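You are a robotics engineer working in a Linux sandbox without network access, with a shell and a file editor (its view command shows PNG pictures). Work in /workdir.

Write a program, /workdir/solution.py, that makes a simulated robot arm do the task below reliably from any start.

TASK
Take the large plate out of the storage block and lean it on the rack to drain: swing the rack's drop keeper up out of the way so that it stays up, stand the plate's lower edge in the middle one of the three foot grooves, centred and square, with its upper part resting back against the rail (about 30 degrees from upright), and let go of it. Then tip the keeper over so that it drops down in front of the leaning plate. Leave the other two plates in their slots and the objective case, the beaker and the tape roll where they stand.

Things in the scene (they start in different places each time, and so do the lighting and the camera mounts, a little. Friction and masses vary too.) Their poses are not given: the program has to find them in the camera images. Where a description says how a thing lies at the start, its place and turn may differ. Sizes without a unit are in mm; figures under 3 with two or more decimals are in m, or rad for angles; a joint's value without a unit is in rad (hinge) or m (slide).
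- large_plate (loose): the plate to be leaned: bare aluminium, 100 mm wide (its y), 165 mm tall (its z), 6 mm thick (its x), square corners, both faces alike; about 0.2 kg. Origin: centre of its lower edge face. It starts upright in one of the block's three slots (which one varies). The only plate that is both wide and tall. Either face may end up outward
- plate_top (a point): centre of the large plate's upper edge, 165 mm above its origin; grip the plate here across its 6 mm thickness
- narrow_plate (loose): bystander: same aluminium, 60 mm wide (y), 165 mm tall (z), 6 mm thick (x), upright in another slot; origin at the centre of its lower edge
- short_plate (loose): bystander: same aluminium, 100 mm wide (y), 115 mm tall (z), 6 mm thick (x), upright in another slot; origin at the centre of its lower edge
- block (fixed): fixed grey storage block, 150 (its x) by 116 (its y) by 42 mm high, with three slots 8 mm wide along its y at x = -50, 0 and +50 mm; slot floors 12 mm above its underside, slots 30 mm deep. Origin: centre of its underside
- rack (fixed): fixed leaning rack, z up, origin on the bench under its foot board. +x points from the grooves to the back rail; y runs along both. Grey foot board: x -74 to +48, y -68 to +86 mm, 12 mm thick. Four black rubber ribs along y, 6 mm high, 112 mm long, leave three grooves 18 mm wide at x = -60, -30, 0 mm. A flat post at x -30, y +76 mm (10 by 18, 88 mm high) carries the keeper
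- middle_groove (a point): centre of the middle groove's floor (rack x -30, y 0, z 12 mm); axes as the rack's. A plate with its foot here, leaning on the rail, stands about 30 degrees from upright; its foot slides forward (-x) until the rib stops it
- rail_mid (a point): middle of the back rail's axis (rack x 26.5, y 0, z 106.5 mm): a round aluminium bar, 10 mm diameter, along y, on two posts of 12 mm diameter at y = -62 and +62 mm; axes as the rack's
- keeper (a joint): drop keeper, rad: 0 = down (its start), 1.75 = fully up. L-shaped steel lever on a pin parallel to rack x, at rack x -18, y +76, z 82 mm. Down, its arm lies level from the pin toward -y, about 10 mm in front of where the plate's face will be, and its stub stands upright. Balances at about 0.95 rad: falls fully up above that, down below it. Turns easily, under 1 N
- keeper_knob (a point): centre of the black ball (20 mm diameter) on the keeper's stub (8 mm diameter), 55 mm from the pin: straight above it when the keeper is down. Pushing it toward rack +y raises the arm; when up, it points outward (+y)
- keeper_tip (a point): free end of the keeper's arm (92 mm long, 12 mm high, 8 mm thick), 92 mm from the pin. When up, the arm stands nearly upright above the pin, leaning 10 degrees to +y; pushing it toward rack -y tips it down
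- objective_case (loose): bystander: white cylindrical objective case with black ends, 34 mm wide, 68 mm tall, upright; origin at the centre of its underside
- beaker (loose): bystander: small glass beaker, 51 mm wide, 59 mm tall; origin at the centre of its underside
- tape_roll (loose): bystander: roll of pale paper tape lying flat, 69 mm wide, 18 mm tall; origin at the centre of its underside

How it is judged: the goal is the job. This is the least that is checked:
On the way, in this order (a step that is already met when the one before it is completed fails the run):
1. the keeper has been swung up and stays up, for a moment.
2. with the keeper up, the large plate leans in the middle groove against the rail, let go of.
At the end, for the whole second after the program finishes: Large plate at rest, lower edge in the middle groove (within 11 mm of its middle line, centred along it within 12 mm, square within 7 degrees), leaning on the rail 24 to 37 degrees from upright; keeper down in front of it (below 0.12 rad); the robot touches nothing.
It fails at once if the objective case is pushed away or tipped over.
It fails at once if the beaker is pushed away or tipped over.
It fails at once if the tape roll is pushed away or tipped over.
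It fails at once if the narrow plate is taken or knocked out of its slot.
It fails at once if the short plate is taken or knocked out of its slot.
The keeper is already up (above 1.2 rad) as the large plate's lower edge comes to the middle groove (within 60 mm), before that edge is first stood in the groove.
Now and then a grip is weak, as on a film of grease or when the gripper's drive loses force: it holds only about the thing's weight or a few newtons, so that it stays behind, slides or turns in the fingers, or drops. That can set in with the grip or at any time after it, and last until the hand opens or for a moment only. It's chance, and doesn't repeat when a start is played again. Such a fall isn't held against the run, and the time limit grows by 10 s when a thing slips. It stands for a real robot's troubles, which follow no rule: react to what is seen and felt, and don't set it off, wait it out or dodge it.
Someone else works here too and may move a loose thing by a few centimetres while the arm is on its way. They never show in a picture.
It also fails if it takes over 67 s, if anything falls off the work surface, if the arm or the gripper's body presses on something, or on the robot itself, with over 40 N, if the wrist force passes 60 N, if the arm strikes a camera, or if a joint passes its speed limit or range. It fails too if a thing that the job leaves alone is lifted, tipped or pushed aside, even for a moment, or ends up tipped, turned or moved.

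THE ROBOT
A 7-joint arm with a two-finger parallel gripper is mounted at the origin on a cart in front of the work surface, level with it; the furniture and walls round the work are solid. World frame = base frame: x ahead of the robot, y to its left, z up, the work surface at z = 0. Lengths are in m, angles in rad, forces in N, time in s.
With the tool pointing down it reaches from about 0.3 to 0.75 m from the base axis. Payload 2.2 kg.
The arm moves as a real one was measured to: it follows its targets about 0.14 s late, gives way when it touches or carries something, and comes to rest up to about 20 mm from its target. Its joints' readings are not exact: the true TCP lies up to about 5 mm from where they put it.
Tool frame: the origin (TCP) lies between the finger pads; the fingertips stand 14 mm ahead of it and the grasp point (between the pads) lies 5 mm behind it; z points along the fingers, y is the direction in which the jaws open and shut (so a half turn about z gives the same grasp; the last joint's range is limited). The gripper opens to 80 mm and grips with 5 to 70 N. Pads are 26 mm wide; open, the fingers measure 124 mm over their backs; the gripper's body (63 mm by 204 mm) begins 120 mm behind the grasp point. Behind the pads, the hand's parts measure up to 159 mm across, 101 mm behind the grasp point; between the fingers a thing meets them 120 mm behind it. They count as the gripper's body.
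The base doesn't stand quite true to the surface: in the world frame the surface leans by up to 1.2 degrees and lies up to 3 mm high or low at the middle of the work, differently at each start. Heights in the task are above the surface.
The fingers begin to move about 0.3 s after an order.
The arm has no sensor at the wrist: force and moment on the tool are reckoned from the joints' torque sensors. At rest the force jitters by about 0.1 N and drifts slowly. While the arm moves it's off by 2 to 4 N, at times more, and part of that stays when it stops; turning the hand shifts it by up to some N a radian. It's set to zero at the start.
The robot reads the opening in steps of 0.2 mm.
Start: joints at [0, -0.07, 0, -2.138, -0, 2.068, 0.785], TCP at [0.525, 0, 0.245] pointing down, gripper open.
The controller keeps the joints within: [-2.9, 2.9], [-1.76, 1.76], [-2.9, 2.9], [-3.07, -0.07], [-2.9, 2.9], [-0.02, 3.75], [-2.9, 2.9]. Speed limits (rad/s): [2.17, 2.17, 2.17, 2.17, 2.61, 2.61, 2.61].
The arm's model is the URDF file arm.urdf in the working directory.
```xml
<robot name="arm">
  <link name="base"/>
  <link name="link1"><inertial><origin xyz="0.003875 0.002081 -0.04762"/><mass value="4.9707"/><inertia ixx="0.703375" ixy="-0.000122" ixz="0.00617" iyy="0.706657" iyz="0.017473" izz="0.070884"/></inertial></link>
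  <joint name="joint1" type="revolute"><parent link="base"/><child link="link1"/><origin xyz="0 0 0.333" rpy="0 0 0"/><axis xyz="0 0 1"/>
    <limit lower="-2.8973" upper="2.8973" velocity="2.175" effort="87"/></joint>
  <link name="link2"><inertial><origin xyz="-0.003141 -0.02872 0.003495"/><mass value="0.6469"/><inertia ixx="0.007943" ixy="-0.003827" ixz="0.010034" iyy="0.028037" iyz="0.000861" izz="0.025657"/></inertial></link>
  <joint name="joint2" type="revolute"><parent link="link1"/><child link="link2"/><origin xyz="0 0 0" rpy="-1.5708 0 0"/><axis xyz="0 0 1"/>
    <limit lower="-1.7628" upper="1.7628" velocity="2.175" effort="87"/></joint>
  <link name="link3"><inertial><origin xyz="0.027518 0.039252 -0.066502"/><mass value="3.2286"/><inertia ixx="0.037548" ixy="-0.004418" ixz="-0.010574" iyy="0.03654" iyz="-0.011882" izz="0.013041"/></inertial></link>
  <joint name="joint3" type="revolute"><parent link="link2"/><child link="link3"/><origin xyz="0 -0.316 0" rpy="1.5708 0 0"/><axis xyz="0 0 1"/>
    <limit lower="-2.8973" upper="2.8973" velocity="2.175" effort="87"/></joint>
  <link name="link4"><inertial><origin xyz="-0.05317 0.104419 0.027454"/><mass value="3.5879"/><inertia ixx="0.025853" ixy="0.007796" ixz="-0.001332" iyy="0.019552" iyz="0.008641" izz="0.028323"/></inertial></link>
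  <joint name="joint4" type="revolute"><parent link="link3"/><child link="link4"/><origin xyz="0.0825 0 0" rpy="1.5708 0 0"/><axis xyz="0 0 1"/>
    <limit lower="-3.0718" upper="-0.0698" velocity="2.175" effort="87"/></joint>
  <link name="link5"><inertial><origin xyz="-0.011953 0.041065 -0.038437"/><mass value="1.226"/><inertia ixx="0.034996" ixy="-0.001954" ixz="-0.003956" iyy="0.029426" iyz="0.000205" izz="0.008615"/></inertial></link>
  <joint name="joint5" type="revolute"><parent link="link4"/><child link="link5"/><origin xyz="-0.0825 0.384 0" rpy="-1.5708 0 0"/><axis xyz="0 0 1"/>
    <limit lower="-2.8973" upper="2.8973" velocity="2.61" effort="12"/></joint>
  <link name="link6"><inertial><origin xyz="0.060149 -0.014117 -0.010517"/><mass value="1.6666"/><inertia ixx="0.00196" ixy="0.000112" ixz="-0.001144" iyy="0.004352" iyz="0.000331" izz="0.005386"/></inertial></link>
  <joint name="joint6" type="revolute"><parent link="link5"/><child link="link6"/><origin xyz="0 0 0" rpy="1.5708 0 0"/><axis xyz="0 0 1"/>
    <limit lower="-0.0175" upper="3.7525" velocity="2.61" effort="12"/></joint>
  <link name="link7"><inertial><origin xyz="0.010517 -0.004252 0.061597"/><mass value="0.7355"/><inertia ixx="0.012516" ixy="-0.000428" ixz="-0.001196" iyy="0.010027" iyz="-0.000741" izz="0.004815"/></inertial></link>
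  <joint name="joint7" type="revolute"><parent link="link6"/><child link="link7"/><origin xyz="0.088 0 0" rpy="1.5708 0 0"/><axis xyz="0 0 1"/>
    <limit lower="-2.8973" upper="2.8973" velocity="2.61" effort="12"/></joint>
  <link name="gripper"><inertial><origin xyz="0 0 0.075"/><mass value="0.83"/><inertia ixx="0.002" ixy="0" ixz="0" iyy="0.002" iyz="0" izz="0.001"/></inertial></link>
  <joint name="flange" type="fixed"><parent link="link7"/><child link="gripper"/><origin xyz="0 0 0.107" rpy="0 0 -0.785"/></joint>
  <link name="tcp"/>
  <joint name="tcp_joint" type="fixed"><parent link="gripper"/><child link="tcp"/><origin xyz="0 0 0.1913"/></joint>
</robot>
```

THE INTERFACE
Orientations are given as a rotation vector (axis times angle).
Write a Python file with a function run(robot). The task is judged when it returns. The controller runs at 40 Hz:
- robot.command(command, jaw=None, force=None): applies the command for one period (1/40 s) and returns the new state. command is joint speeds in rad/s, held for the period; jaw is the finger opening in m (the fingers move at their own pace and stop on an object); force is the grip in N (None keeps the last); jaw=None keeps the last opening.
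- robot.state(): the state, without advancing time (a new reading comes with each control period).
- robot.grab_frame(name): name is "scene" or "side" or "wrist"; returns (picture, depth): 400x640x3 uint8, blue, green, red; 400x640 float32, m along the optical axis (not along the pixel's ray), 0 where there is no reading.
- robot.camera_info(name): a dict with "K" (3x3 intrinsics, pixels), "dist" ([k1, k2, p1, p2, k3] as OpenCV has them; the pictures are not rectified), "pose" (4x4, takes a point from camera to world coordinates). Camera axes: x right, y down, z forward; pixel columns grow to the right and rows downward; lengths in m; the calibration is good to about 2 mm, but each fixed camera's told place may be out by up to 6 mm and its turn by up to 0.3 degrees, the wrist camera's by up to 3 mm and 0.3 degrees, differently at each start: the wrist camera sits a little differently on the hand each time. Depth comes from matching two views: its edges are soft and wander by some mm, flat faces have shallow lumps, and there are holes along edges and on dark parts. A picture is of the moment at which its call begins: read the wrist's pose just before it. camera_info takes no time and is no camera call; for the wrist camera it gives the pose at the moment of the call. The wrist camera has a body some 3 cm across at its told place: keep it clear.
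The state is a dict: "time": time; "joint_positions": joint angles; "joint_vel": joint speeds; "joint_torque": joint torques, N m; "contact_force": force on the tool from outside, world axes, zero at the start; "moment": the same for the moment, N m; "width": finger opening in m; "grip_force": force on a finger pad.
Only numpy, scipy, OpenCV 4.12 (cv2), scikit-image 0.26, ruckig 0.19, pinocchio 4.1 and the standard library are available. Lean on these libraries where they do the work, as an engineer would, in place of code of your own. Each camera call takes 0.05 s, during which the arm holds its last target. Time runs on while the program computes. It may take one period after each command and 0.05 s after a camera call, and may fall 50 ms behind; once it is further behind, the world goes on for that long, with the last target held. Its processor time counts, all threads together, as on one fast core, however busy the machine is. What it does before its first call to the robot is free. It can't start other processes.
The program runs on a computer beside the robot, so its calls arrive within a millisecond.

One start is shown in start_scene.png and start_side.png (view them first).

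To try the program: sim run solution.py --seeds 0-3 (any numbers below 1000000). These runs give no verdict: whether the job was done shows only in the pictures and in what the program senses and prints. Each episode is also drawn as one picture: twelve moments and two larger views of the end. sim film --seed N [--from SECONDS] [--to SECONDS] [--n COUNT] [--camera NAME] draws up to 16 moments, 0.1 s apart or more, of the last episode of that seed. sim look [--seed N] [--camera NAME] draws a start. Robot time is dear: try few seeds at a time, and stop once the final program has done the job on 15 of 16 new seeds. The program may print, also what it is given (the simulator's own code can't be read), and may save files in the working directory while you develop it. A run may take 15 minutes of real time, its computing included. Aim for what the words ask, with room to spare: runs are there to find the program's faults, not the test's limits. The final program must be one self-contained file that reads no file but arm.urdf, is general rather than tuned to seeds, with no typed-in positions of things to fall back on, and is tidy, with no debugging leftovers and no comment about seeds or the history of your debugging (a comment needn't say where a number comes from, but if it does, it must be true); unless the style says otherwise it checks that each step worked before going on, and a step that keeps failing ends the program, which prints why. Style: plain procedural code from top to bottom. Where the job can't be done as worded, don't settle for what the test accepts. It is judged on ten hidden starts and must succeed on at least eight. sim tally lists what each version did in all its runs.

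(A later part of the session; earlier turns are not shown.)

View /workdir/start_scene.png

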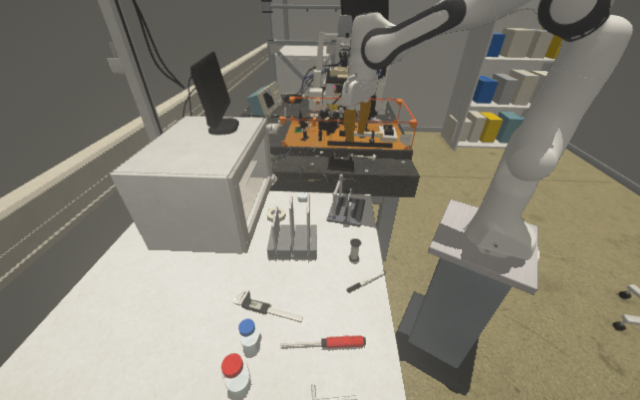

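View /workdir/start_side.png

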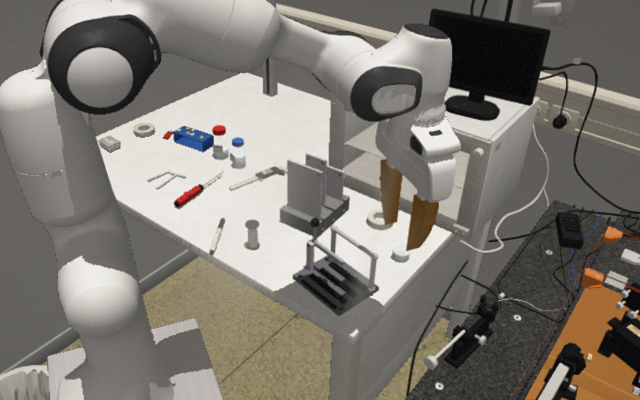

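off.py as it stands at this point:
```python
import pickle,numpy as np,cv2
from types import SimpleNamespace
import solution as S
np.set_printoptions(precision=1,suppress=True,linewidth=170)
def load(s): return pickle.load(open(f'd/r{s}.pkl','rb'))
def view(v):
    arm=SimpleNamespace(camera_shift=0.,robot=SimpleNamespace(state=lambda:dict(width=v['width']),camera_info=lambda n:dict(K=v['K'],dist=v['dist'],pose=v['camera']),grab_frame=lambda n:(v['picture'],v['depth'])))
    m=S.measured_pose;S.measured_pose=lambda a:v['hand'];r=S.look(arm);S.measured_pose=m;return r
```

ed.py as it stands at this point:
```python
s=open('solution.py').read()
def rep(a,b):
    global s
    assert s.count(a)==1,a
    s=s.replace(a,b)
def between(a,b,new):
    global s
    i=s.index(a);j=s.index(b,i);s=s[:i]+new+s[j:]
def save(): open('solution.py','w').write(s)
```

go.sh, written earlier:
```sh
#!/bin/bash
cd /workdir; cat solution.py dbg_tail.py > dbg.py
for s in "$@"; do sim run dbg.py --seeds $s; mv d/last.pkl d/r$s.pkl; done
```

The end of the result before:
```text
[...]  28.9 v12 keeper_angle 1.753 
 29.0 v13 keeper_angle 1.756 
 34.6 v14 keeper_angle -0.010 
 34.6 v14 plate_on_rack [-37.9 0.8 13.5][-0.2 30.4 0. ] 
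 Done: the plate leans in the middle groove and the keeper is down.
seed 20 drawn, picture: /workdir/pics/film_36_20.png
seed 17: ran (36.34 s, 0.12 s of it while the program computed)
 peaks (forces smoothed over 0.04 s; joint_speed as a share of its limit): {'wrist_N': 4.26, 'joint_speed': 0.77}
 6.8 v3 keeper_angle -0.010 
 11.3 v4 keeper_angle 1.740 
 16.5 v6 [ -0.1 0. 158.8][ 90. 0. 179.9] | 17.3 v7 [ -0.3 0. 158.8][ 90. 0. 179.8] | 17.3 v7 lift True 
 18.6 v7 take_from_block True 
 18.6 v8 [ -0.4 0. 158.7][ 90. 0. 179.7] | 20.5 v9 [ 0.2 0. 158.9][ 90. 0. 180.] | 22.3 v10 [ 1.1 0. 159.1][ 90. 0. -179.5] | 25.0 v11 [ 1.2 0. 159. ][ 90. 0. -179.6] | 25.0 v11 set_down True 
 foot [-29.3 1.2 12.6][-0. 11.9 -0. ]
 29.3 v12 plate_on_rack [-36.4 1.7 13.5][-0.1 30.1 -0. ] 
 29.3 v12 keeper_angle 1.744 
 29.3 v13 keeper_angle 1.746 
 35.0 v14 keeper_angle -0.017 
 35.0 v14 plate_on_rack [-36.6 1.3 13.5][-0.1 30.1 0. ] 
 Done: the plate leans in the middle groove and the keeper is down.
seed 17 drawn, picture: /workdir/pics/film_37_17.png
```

```bash
cd /workdir; python3 - <<'E'
from off import *
for sd in (20,17):
  o=load(sd);t=o['views'][6]['t']
  print([(round(S.pose_error(m,g)[2]*1e3,1),round(float(s['contact_force'][2]),1)) for s,g,m in o['log'][::5] if t-1.6<s['time']<t])
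E
sed -n 1,60p solution.py; sed -n '/^def survey/,$p' solution.py; awk 'length>100' solution.py
```

```text
[(np.float64(-1.5), 1.7), (np.float64(-1.5), 1.7), (np.float64(-1.5), 1.1), (np.float64(-1.5), 1.4), (np.float64(-1.4), 1.9), (np.float64(-1.4), 1.5), (np.float64(-1.1), 2.2), (np.float64(-0.8), 1.8), (np.float64(-0.8), 1.6), (np.float64(-0.8), 1.5), (np.float64(-0.8), 1.6), (np.float64(-0.8), 1.6), (np.float64(-0.8), 1.3)]
[(np.float64(0.8), 0.6), (np.float64(-1.3), 0.5), (np.float64(-1.2), 1.5), (np.float64(-1.2), 1.1), (np.float64(-1.2), 0.5), (np.float64(-1.1), 0.4), (np.float64(-0.8), 0.7), (np.float64(-0.6), 0.8), (np.float64(-0.6), 1.3), (np.float64(-0.6), 1.4), (np.float64(-0.6), 1.6), (np.float64(-0.6), 1.5), (np.float64(-0.6), 1.4)]
"""Lean the large plate on the draining rack and drop the keeper in front of it.

Everything is measured with the wrist camera. Poses are 4x4 matrices, lengths in m.
"""
from collections import deque
from types import SimpleNamespace

import cv2
import numpy as np
import pinocchio as pin
from scipy.ndimage import map_coordinates
from scipy.optimize import least_squares
from scipy.spatial.transform import Rotation

MODEL = pin.buildModelFromUrdf("arm.urdf")
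DATA = MODEL.createData()
TCP = MODEL.getFrameId("tcp")

DT = 1 / 40
LAG_STEPS = 7                   # the readings are compared with the plan this many periods old
KP, KI, KA = 1.3, 3.5, 0.007    # outer loop on the joint readings; acceleration feed-forward
TRIES = 3
PLATE_TRIES = 6

FINGERTIP = 0.014               # ahead of the TCP
PLATE_WIDTH, PLATE_HEIGHT, PLATE_THICKNESS = 0.100, 0.165, 0.006
SLOTS = (-0.05, 0.0, 0.05)
SLOT_FLOOR = 0.012
GROOVE_X, BOARD_TOP, RIB_TOP = -0.030, 0.012, 0.018
PIN = np.array([-0.018, 0.076, 0.082])
KEEPER_ARM = 0.092
KEEPER_UP = 1.05                # past its balance; its knob may come to rest on a stored plate
KEEPER_DOWN = 0.1

SURVEY = (0.45, 0.32, 0.42)     # TCP place from which the camera overlooks the bench
GRIP_DEPTH = 0.014              # TCP below the plate's upper edge
SHALLOW_GRIP_DEPTH = 0.005      # the same where the hand's body must stay above furniture
GRIP_FORCE = 50.0
JAW_OPEN, JAW_PICK, JAW_PUSH = 0.080, 0.032, 0.005
CARRY_HEIGHT = 0.195            # the plate's foot passes over the other plates and the keeper
SET_DOWN_LEAN = np.radians(12)  # enough to fall toward the rail; keeps the hand off the furniture
FOOT_X = GROOVE_X - 0.0015
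KEEPER_BERTH = -0.012           # rack y at which the plate comes down past the raised keeper

# The hand pointing down, jaws along a thing's x, camera on its +y side.
HAND = np.array([[0, 1, 0, 0], [1, 0, 0, 0], [0, 0, -1, 0], [0, 0, 0, 1.0]])


class Failed(Exception):
    """A step that cannot be completed."""


# ---------------------------------------------------------------- geometry

def frame(place=(0, 0, 0), yaw=0.0, lean=0.0):
    pose = np.eye(4)
    pose[:3, :3] = Rotation.from_euler("ZY", [yaw, lean]).as_matrix()
    pose[:3, 3] = place
    return pose

def survey(arm):
    """Find the rack, the block and the large plate's upper edge from above."""
    for ahead in (0.0, 0.05, -0.05):
        move(arm, frame(np.add(SURVEY, (ahead, 0, 0)), -np.pi / 2) @ HAND, 0.3)
        settle(arm, 0.01)
        view = look(arm)
        bench = find_bench(view)
        rack = find_shape(view, bench, RACK_SHAPE, range(-180, 180, 3))
        block = find_shape(view, bench, BLOCK_SHAPE, range(-90, 90, 3))
        top = None if block is None else large_plate_in_block(view, block)
        if rack is not None and top is not None:
            return rack, block, top
    raise Failed("the rack or the large plate was not found")


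def look_over_rack(arm, rack):
    move(arm, fingertips_at(rack, GROOVE_X, -0.01, 0.21), jaw=JAW_PUSH)
    settle(arm, 0.004)
    return look(arm)


def measure_rack(arm, rack):
    for _ in range(TRIES):
        refined = refine_rack(look_over_rack(arm, rack), rack)
        if refined is not None:
            return refined
    raise Failed("the rack's ribs could not be made out")


def raise_keeper(arm, rack):
    """Push the knob past the balance with the edge of the nearly shut fingers."""
    angle = keeper_angle(look_over_rack(arm, rack), rack)
    for attempt in range(TRIES):
        if angle is not None and angle < KEEPER_DOWN:
            more = 0.003 * attempt
            if move(arm, fingertips_at(rack, PIN[0], 0.040, 0.120), 0.15, stop_force=10):
                move(arm, fingertips_at(rack, PIN[0], 0.105 + more, 0.106 - more), 0.06)
                wait(arm, 0.3)
            move(arm, raised(arm.pose, 0.09), 0.15)
        angle = keeper_angle(look_over_rack(arm, rack), rack)
        if angle is not None and angle > KEEPER_UP:
            return
    raise Failed("the keeper does not stay up")


def grip(arm, seconds):
    """Shut the fingers; returns the plate's pose in the hand, or None if it is not held well."""
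    wait(arm, seconds, jaw=0.0, integrate=False)
    if not pinching(arm):
        return None
    held = plate_in_hand(look(arm))
    return held if held is not None and abs(held[0, 3]) < 0.012 else None


def lift(arm, held):
    """Raise the gripped plate a little; True if it came along in a firm grip."""
    move(arm, raised(arm.pose, 0.012), 0.02, carrying=True)
    wait(arm, 0.15)
    now = plate_in_hand(look(arm))
    return (now is not None and np.linalg.norm(now[:3, 3] - held[:3, 3]) < 0.004
            and arm.state["grip_force"] > GRIP_FORCE / 2)


def take_from_block(arm, top):
    """Grip the plate's upper edge and draw it out of its slot. False if it is left there."""
    for _ in range(TRIES + 1):
        move(arm, fingertips_at(top, 0, 0, 0.025), jaw=JAW_PICK)
        settle(arm, 0.003)
        view = look(arm)
        edge = upper_edge(view, top)
        if edge is None or edge[1] < 0.8 * PLATE_WIDTH:
            return False
        shift = np.linalg.norm(into(top, edge[0][:3, 3]))
        top = edge[0]
        if shift < 0.010:
            break
    depth = SHALLOW_GRIP_DEPTH if furniture_beside(view, top) else GRIP_DEPTH
    grasp = top @ frame((0, 0, -depth)) @ HAND
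    if move(arm, grasp, 0.05, stop_force=8):
        settle(arm, 0.0012)
        held = grip(arm, 0.8)
        if held is not None and lift(arm, held):
            return move(arm, raised(grasp, CARRY_HEIGHT - SLOT_FLOOR), 0.15, carrying=True)
        move(arm, grasp, 0.025, stop_force=5)
    return False


def straddle(rack, plate):
    """The upright, open hand around the upper edge of a leaning plate, the rear pad just clear."""
    x, y, z = out_of(plate, (0, 0, PLATE_HEIGHT))
    return fingertips_at(rack, x - JAW_OPEN / 2 + 0.016, y, z - 0.022)


def ease_onto_rail(arm, rack, plate):
    """Open the fingers and move back: the plate sinks on the rear pad until the rail takes it."""
    wait(arm, 0.65, jaw=JAW_OPEN, integrate=False)
    move(arm, straddle(rack, plate), 0.025)
    wait(arm, 0.3)
    move(arm, raised(arm.pose, 0.06), 0.12)


def take_from_rack(arm, rack, plate):
    """Tip a badly placed plate off the rail with the rear pad, grip it and lift it off the ribs."""
    move(arm, raised(straddle(rack, plate), 0.06), jaw=JAW_OPEN)
    wait(arm, 0.5)
    if move(arm, straddle(rack, plate), 0.06, stop_force=8):
        yaw = np.arctan2(plate[1, 0], plate[0, 0])
        grasp = rack @ frame(plate[:3, 3], yaw, SET_DOWN_LEAN) \
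            @ frame((0, 0, PLATE_HEIGHT - GRIP_DEPTH)) @ HAND
        move(arm, grasp, 0.04)
        held = grip(arm, 1.3)
        if held is not None and lift(arm, held):
            return True
        move(arm, grasp, 0.025, stop_force=5)
        ease_onto_rail(arm, rack, plate)
    return False


def foot_at(rack, held, y, z, lean=SET_DOWN_LEAN):
    """Pose of the hand that puts the held plate's foot over the middle groove."""
    return rack @ frame((FOOT_X, y, z), lean=lean) @ np.linalg.inv(held)


def carry_to_rack(arm, rack):
    """Bring the plate high over the rack, a little to the side away from the keeper."""
    view = look(arm)
    held = plate_in_hand(view)
    if held is None:
        return False
    corners = [(0, -PLATE_WIDTH / 2, 0), (0, PLATE_WIDTH / 2, 0)]
    sag = CARRY_HEIGHT - into(rack, out_of(view.hand @ held, corners))[:, 2].min()
    if sag > 0.010 and not move(arm, raised(arm.pose, sag), carrying=True):
        return False
    return move(arm, foot_at(rack, held, KEEPER_BERTH, CARRY_HEIGHT, 0), 0.17, carrying=True)


def set_down(arm, rack):
    """Stand the plate's foot in the middle groove. False if the plate is lost on the way.

    It may slide or turn in the fingers at any time, so it is measured anew before each move.
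    """
    held = plate_in_hand(look(arm))
    for side in (KEEPER_BERTH, 0, 0):
        if held is None:
            return False
        move(arm, foot_at(rack, held, side, RIB_TOP + 0.02), 0.17, stop_force=10, carrying=True)
        settle(arm, 0.004, 0.3)
        view = look(arm)
        held = plate_in_hand(view)
        if held is None:
            return False
        refined = refine_rack(view, rack)
        rack = rack if refined is None else refined
        if move(arm, foot_at(rack, held, 0, RIB_TOP + 0.005), 0.025, stop_force=6, carrying=True):
            settle(arm, 0.0012)
            move(arm, foot_at(rack, held, 0, BOARD_TOP - 0.004), 0.014, stop_force=4, carrying=True)
        wait(arm, 0.15, integrate=False)
        view = look(arm)
        held = plate_in_hand(view)
        if held is None or not pinching(arm):
            return False
        foot = np.linalg.inv(rack) @ view.hand @ held
        if np.all(abs(foot[:3, 3] - (GROOVE_X, 0, BOARD_TOP)) < (0.008, 0.007, 0.004)):
            return True
    raise Failed("the plate's foot does not go into the middle groove")


def look_over_block(arm, block):
    move(arm, fingertips_at(block, 0, -0.02, 0.25), jaw=JAW_PICK)
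    settle(arm, 0.005)
    return look(arm)


def leans_well(plate):
    if plate is None:
        return False
    yaw, lean, _ = np.degrees(Rotation.from_matrix(plate[:3, :3]).as_euler("ZYX"))
    return (abs(plate[0, 3] - GROOVE_X) < 0.010 and abs(plate[1, 3]) < 0.008
            and abs(yaw) < 5 and 25 < lean < 36)


def lean_plate(arm, rack, block, top):
    """Take the plate from the block, or from a bad place on the rack, until it leans well."""
    plate = None
    for _ in range(PLATE_TRIES):
        if plate is None:
            taken = take_from_block(arm, top) and carry_to_rack(arm, rack)
        else:
            taken = take_from_rack(arm, rack, plate)
        if taken and set_down(arm, rack):
            ease_onto_rail(arm, rack, LEANING)
        else:
            print("The plate is not in the hand; looking for it.")
            wait(arm, 0.6, jaw=JAW_PICK, integrate=False)
            move(arm, raised(arm.pose, 0.06), 0.15)
            settle(arm, 0.005)
            if not taken and plate is None:
                top = large_plate_in_block(look(arm), block)
                if top is not None:
                    continue
        view = look_over_rack(arm, rack)
        plate, angle = plate_on_rack(view, rack), keeper_angle(view, rack)
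        if angle is None or angle < KEEPER_UP:
            raise_keeper(arm, rack)
        if leans_well(plate):
            return
        if plate is None:
            top = large_plate_in_block(look_over_block(arm, block), block)
            if top is None:
                raise Failed("the plate has fallen where it cannot be gripped")
    raise Failed("the plate could not be leaned in the middle groove")


def drop_keeper(arm, rack):
    """Sweep the raised arm's end past the balance. Returns the view that shows it level."""
    angle = keeper_angle(look(arm), rack)
    for attempt in range(TRIES):
        if angle is not None:
            behind = PIN[1] - KEEPER_ARM * np.cos(angle) + 0.028
            move(arm, fingertips_at(rack, PIN[0], behind, 0.205), jaw=JAW_PUSH)
            if move(arm, fingertips_at(rack, PIN[0], behind, 0.154), 0.08, stop_force=8):
                move(arm, fingertips_at(rack, PIN[0], 0.022, 0.138 - 0.004 * attempt), 0.07)
                wait(arm, 0.3)
            move(arm, raised(arm.pose, 0.06), 0.15)
        view = look_over_rack(arm, rack)
        angle = keeper_angle(view, rack)
        if angle is not None and angle < KEEPER_DOWN:
            return view
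    raise Failed("the keeper does not drop")


def do_job(arm):
    calibrate_camera(arm)
    rack, block, top = survey(arm)
    rack = measure_rack(arm, rack)
    raise_keeper(arm, rack)
    lean_plate(arm, rack, block, top)
    view = drop_keeper(arm, rack)
    if not leans_well(plate_on_rack(view, rack)):
        raise Failed("the plate moved when the keeper dropped")


def run(robot):
    try:
        do_job(start_arm(robot))
        print("Done: the plate leans in the middle groove and the keeper is down.")
    except Failed as reason:
        print(f"Stopped: {reason}.")
    """values = inputs @ slopes + offset, dropping outliers; returns ([*slopes, offset], inliers)."""
    """One control period toward pose. The integral is held in contact, so that the arm gives way."""
    """Slide and turn a shape over the height map; returns the best pose, or None if it fits badly."""
    """The upper edge of a standing plate near a guess of it: (pose of its centre, length) or None."""
```

```bash
cd /workdir; python3 - <<'E'
from ed import *
rep("values = inputs @ slopes + offset, dropping outliers; returns ([*slopes, offset], inliers).","Fit values = inputs @ slopes + offset without outliers: ([*slopes, offset], inliers).")
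rep("One control period toward pose. The integral is held in contact, so that the arm gives way.","One control period toward pose. In contact the integral is held, so the arm gives way.")
rep("Slide and turn a shape over the height map; returns the best pose, or None if it fits badly.","Slide and turn a shape over the height map: the best pose, or None if it fits badly.")
rep("The upper edge of a standing plate near a guess of it: (pose of its centre, length) or None.","A standing plate's upper edge near a guess of it: (pose of its centre, length) or None.")
save()
E
sim run solution.py --seeds 200-203 | grep -v printed; sim run solution.py --seeds 204-207 | grep -v printed
```

```text
seed 200: ran (34.02 s, 0.12 s of it while the program computed)
  peaks (forces smoothed over 0.04 s; joint_speed as a share of its limit): {'wrist_N': 3.97, 'joint_speed': 0.69}
    Done: the plate leans in the middle groove and the keeper is down.
seed 201: ran (34.66 s, 0.11 s of it while the program computed)
  peaks (forces smoothed over 0.04 s; joint_speed as a share of its limit): {'wrist_N': 3.76, 'joint_speed': 0.7}
    Done: the plate leans in the middle groove and the keeper is down.
seed 202: ran (34.59 s, 0.12 s of it while the program computed)
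  peaks (forces smoothed over 0.04 s; joint_speed as a share of its limit): {'wrist_N': 4.32, 'joint_speed': 0.76}
    Done: the plate leans in the middle groove and the keeper is down.
seed 203: ran (35.58 s, 0.11 s of it while the program computed)
  peaks (forces smoothed over 0.04 s; joint_speed as a share of its limit): {'wrist_N': 3.76, 'joint_speed': 0.73}
    Done: the plate leans in the middle groove and the keeper is down.
seed 200 drawn, picture: /workdir/pics/film_41_200.png
seed 201 drawn, picture: /workdir/pics/film_41_201.png
seed 202 drawn, picture: /workdir/pics/film_41_202.png
seed 203 drawn, picture: /workdir/pics/film_41_203.png
4 run
seed 204: ran (34.58 s, 0.12 s of it while the program computed)
  peaks (forces smoothed over 0.04 s; joint_speed as a share of its limit): {'wrist_N': 4.41, 'joint_speed': 0.75}
    Done: the plate leans in the middle groove and the keeper is down.
seed 205: ran (34.58 s, 0.1 s of it while the program computed)
  peaks (forces smoothed over 0.04 s; joint_speed as a share of its limit): {'wrist_N': 3.85, 'joint_speed': 0.71}
    Done: the plate leans in the middle groove and the keeper is down.
seed 206: ran (37.21 s, 0.33 s of it while the program computed)
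  peaks (forces smoothed over 0.04 s; joint_speed as a share of its limit): {'wrist_N': 3.66, 'joint_speed': 0.77}
    Done: the plate leans in the middle groove and the keeper is down.
seed 207: ran (34.14 s, 0.12 s of it while the program computed)
  peaks (forces smoothed over 0.04 s; joint_speed as a share of its limit): {'wrist_N': 4.11, 'joint_speed': 0.74}
    Done: the plate leans in the middle groove and the keeper is down.
seed 204 drawn, picture: /workdir/pics/film_45_204.png
seed 205 drawn, picture: /workdir/pics/film_45_205.png
seed 206 drawn, picture: /workdir/pics/film_45_206.png
seed 207 drawn, picture: /workdir/pics/film_45_207.png
4 run
```

```bash
cd /workdir; sim run solution.py --seeds 208-211 | grep -v printed; sim run solution.py --seeds 212-215 | grep -v printed
python3 - <<'E'
import cv2,glob,numpy as np
for name,seeds in (('a',range(200,208)),('b',range(208,216))):
    ims=[]
    for s in seeds:
        im=cv2.imread(glob.glob(f'pics/film_*_{s}.png')[0])[675:];im=cv2.resize(im,None,fx=.8,fy=.8,interpolation=cv2.INTER_AREA);cv2.putText(im,str(s),(5,45),0,.8,(0,0,255),2);ims.append(im)
    cv2.imwrite(f'pics/end_{name}.png',np.vstack([np.hstack(ims[i:i+2]) for i in range(0,8,2)]))
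E
```

View /workdir/pics/end_a.png

View /workdir/pics/end_b.png

```text
seed 208: ran (33.69 s, 0.12 s of it while the program computed)
  peaks (forces smoothed over 0.04 s; joint_speed as a share of its limit): {'wrist_N': 3.82, 'joint_speed': 0.74}
    Done: the plate leans in the middle groove and the keeper is down.
seed 209: ran (34.15 s, 0.1 s of it while the program computed)
  peaks (forces smoothed over 0.04 s; joint_speed as a share of its limit): {'wrist_N': 3.29, 'joint_speed': 0.71}
    Done: the plate leans in the middle groove and the keeper is down.
seed 210: ran (34.23 s, 0.12 s of it while the program computed)
  peaks (forces smoothed over 0.04 s; joint_speed as a share of its limit): {'wrist_N': 3.64, 'joint_speed': 0.76}
    Done: the plate leans in the middle groove and the keeper is down.
seed 211: ran (32.98 s, 0.11 s of it while the program computed)
  peaks (forces smoothed over 0.04 s; joint_speed as a share of its limit): {'wrist_N': 4.53, 'joint_speed': 0.75}
    Done: the plate leans in the middle groove and the keeper is down.
seed 208 drawn, picture: /workdir/pics/film_49_208.png
seed 209 drawn, picture: /workdir/pics/film_49_209.png
seed 210 drawn, picture: /workdir/pics/film_49_210.png
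seed 211 drawn, picture: /workdir/pics/film_49_211.png
4 run
seed 212: ran (33.29 s, 0.14 s of it while the program computed)
  peaks (forces smoothed over 0.04 s; joint_speed as a share of its limit): {'wrist_N': 4.3, 'joint_speed': 0.72}
    Done: the plate leans in the middle groove and the keeper is down.
seed 213: ran (34.4 s, 0.12 s of it while the program computed)
  peaks (forces smoothed over 0.04 s; joint_speed as a share of its limit): {'wrist_N': 4.29, 'joint_speed': 0.77}
    Done: the plate leans in the middle groove and the keeper is down.
seed 214: ran (34.99 s, 0.12 s of it while the program computed)
  peaks (forces smoothed over 0.04 s; joint_speed as a share of its limit): {'wrist_N': 4.49, 'joint_speed': 0.72}
    Done: the plate leans in the middle groove and the keeper is down.
seed 215: ran (32.57 s, 0.12 s of it while the program computed)
  peaks (forces smoothed over 0.04 s; joint_speed as a share of its limit): {'wrist_N': 4.11, 'joint_speed': 0.73}
    Done: the plate leans in the middle groove and the keeper is down.
seed 212 drawn, picture: /workdir/pics/film_53_212.png
seed 213 drawn, picture: /workdir/pics/film_53_213.png
seed 214 drawn, picture: /workdir/pics/film_53_214.png
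seed 215 drawn, picture: /workdir/pics/film_53_215.png
4 run
```

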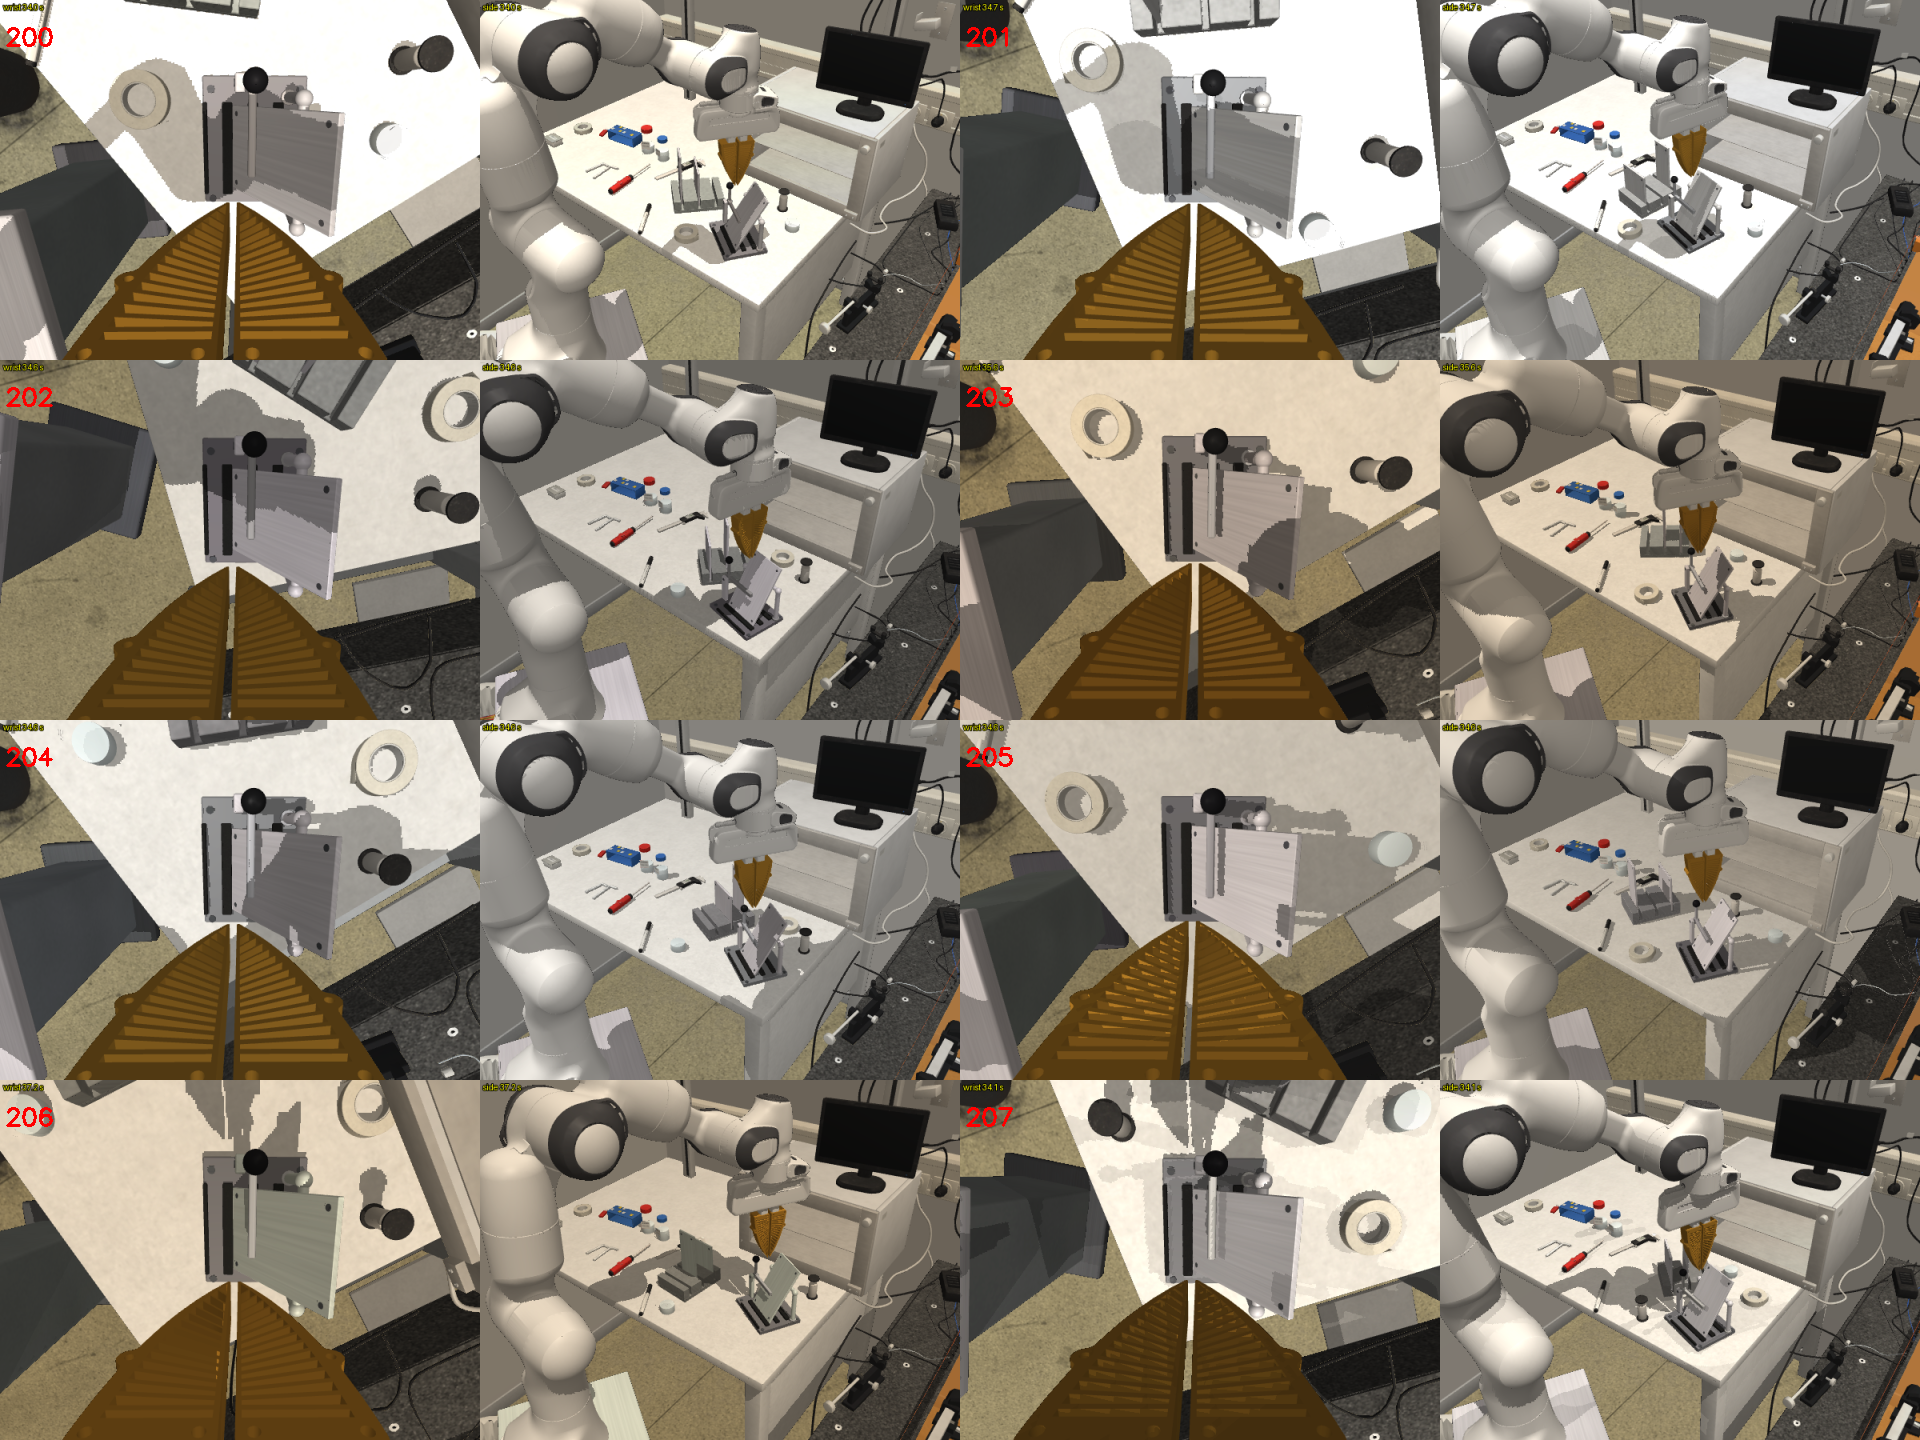

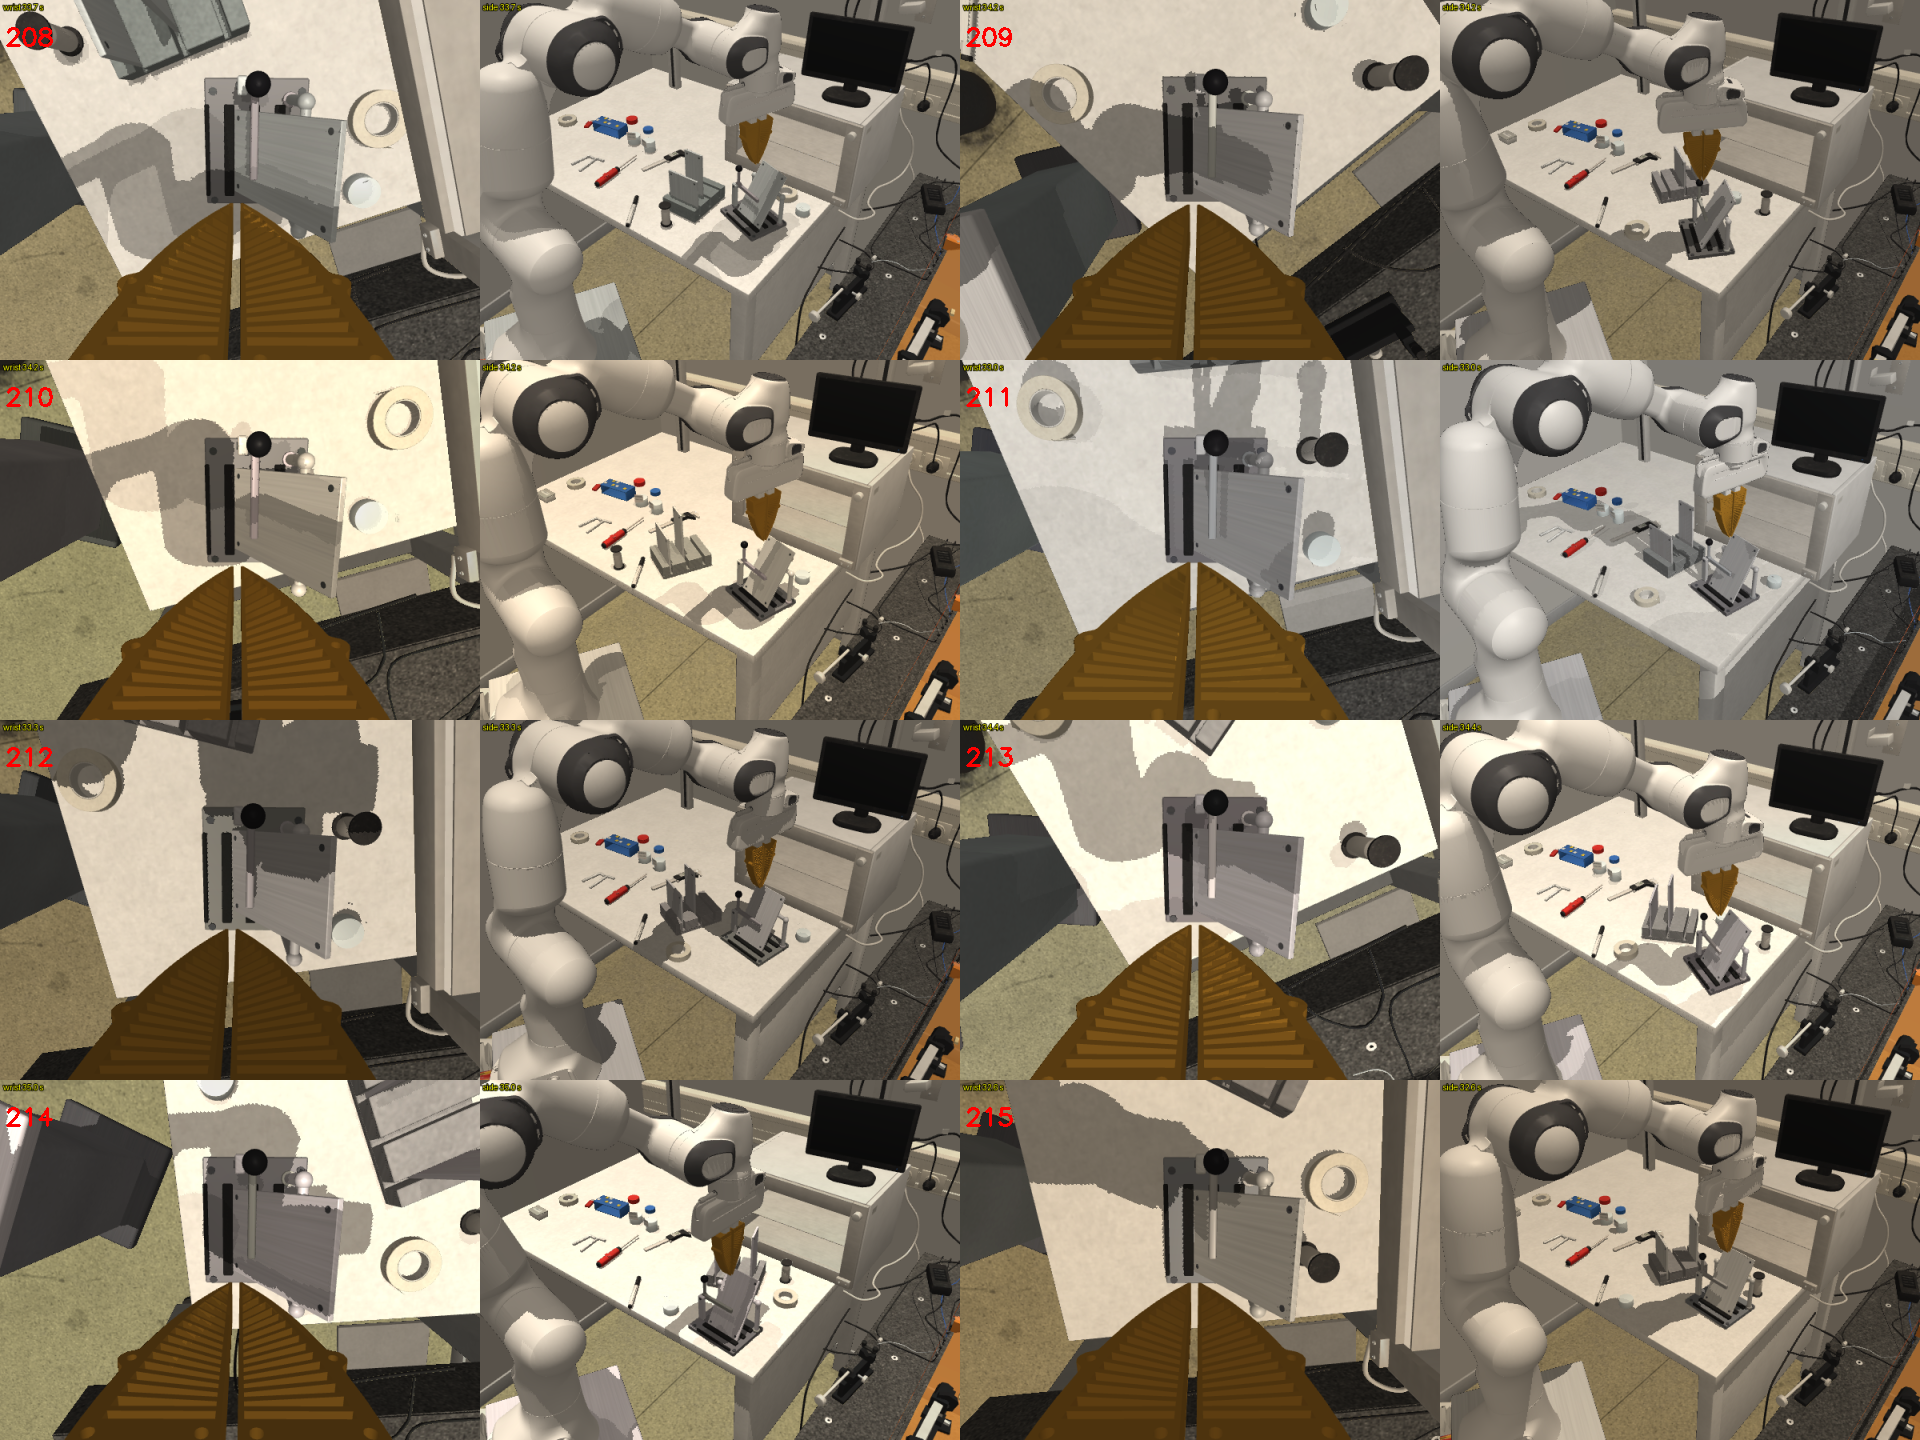

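```bash
cd /workdir; sim tally | tail -25; sim film --seed 206 --from 2.4 --to 8.4 --n 12 --camera wrist; mkdir -p dev; mv cap.py util.py per.py t1.py t2.py tune.py armsim.py off.py sheet.py ed.py dbg*.py inj* none.py go.sh d dev/; rm -rf __pycache__; ls
```

```text
versions 1-1: 1 runs
version 2, cap.py: 4 runs, on seeds 0-3; peak wrist force 2 N, highest fall 0 mm, largest shift of a thing to be left alone 0 mm
version 3, cap.py: 9 runs, on seeds 4-12; peak wrist force 2 N, highest fall 0 mm, largest shift of a thing to be left alone 0 mm
version 4, dbg.py: 1 runs, on seeds 1; peak wrist force 6 N, highest fall 0 mm, largest shift of a thing to be left alone 0 mm
version 5, dbg.py: 3 runs, on seeds 5,9,11; peak wrist force 33 N, highest fall 0 mm, largest shift of a thing to be left alone 0 mm
version 6, dbg.py: 4 runs, on seeds 10-11,13-14; peak wrist force 5 N, highest fall 0 mm, largest shift of a thing to be left alone 0 mm
version 7, dbg.py: 6 runs, on seeds 15-20; peak wrist force 6 N, highest fall 0 mm, largest shift of a thing to be left alone 0 mm
version 8, dbg.py: 1 runs, on seeds 14; peak wrist force 4 N, highest fall 0 mm, largest shift of a thing to be left alone 0 mm
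version 9, dbg.py: 1 runs, on seeds 15; peak wrist force 8 N, highest fall 0 mm, largest shift of a thing to be left alone 0 mm
version 10, dbg.py: 1 runs, on seeds 16; peak wrist force 3 N, highest fall 0 mm, largest shift of a thing to be left alone 0 mm
version 11, solution.py: 4 runs, on seeds 100-103; peak wrist force 6 N, highest fall 0 mm, largest shift of a thing to be left alone 0 mm
version 12, dbg.py: 2 runs, on seeds 17,20; peak wrist force 4 N, highest fall 0 mm, largest shift of a thing to be left alone 0 mm
version 13, solution.py as it stands: 16 runs, on seeds 200-215; peak wrist force 4 N, highest fall 0 mm, largest shift of a thing to be left alone 0 mm
picture: /workdir/pics/part_2_206.png
arm.urdf
dev
pics
solution.py
start_scene.png
start_side.png
```

View /workdir/pics/part_2_206.png

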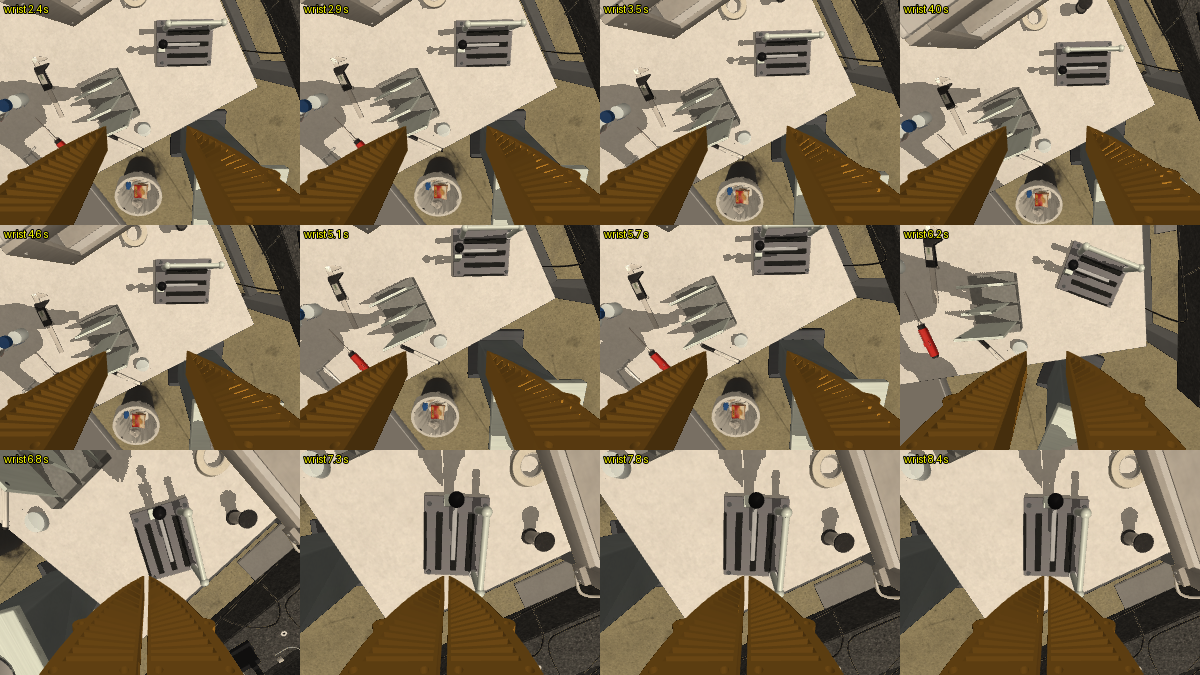

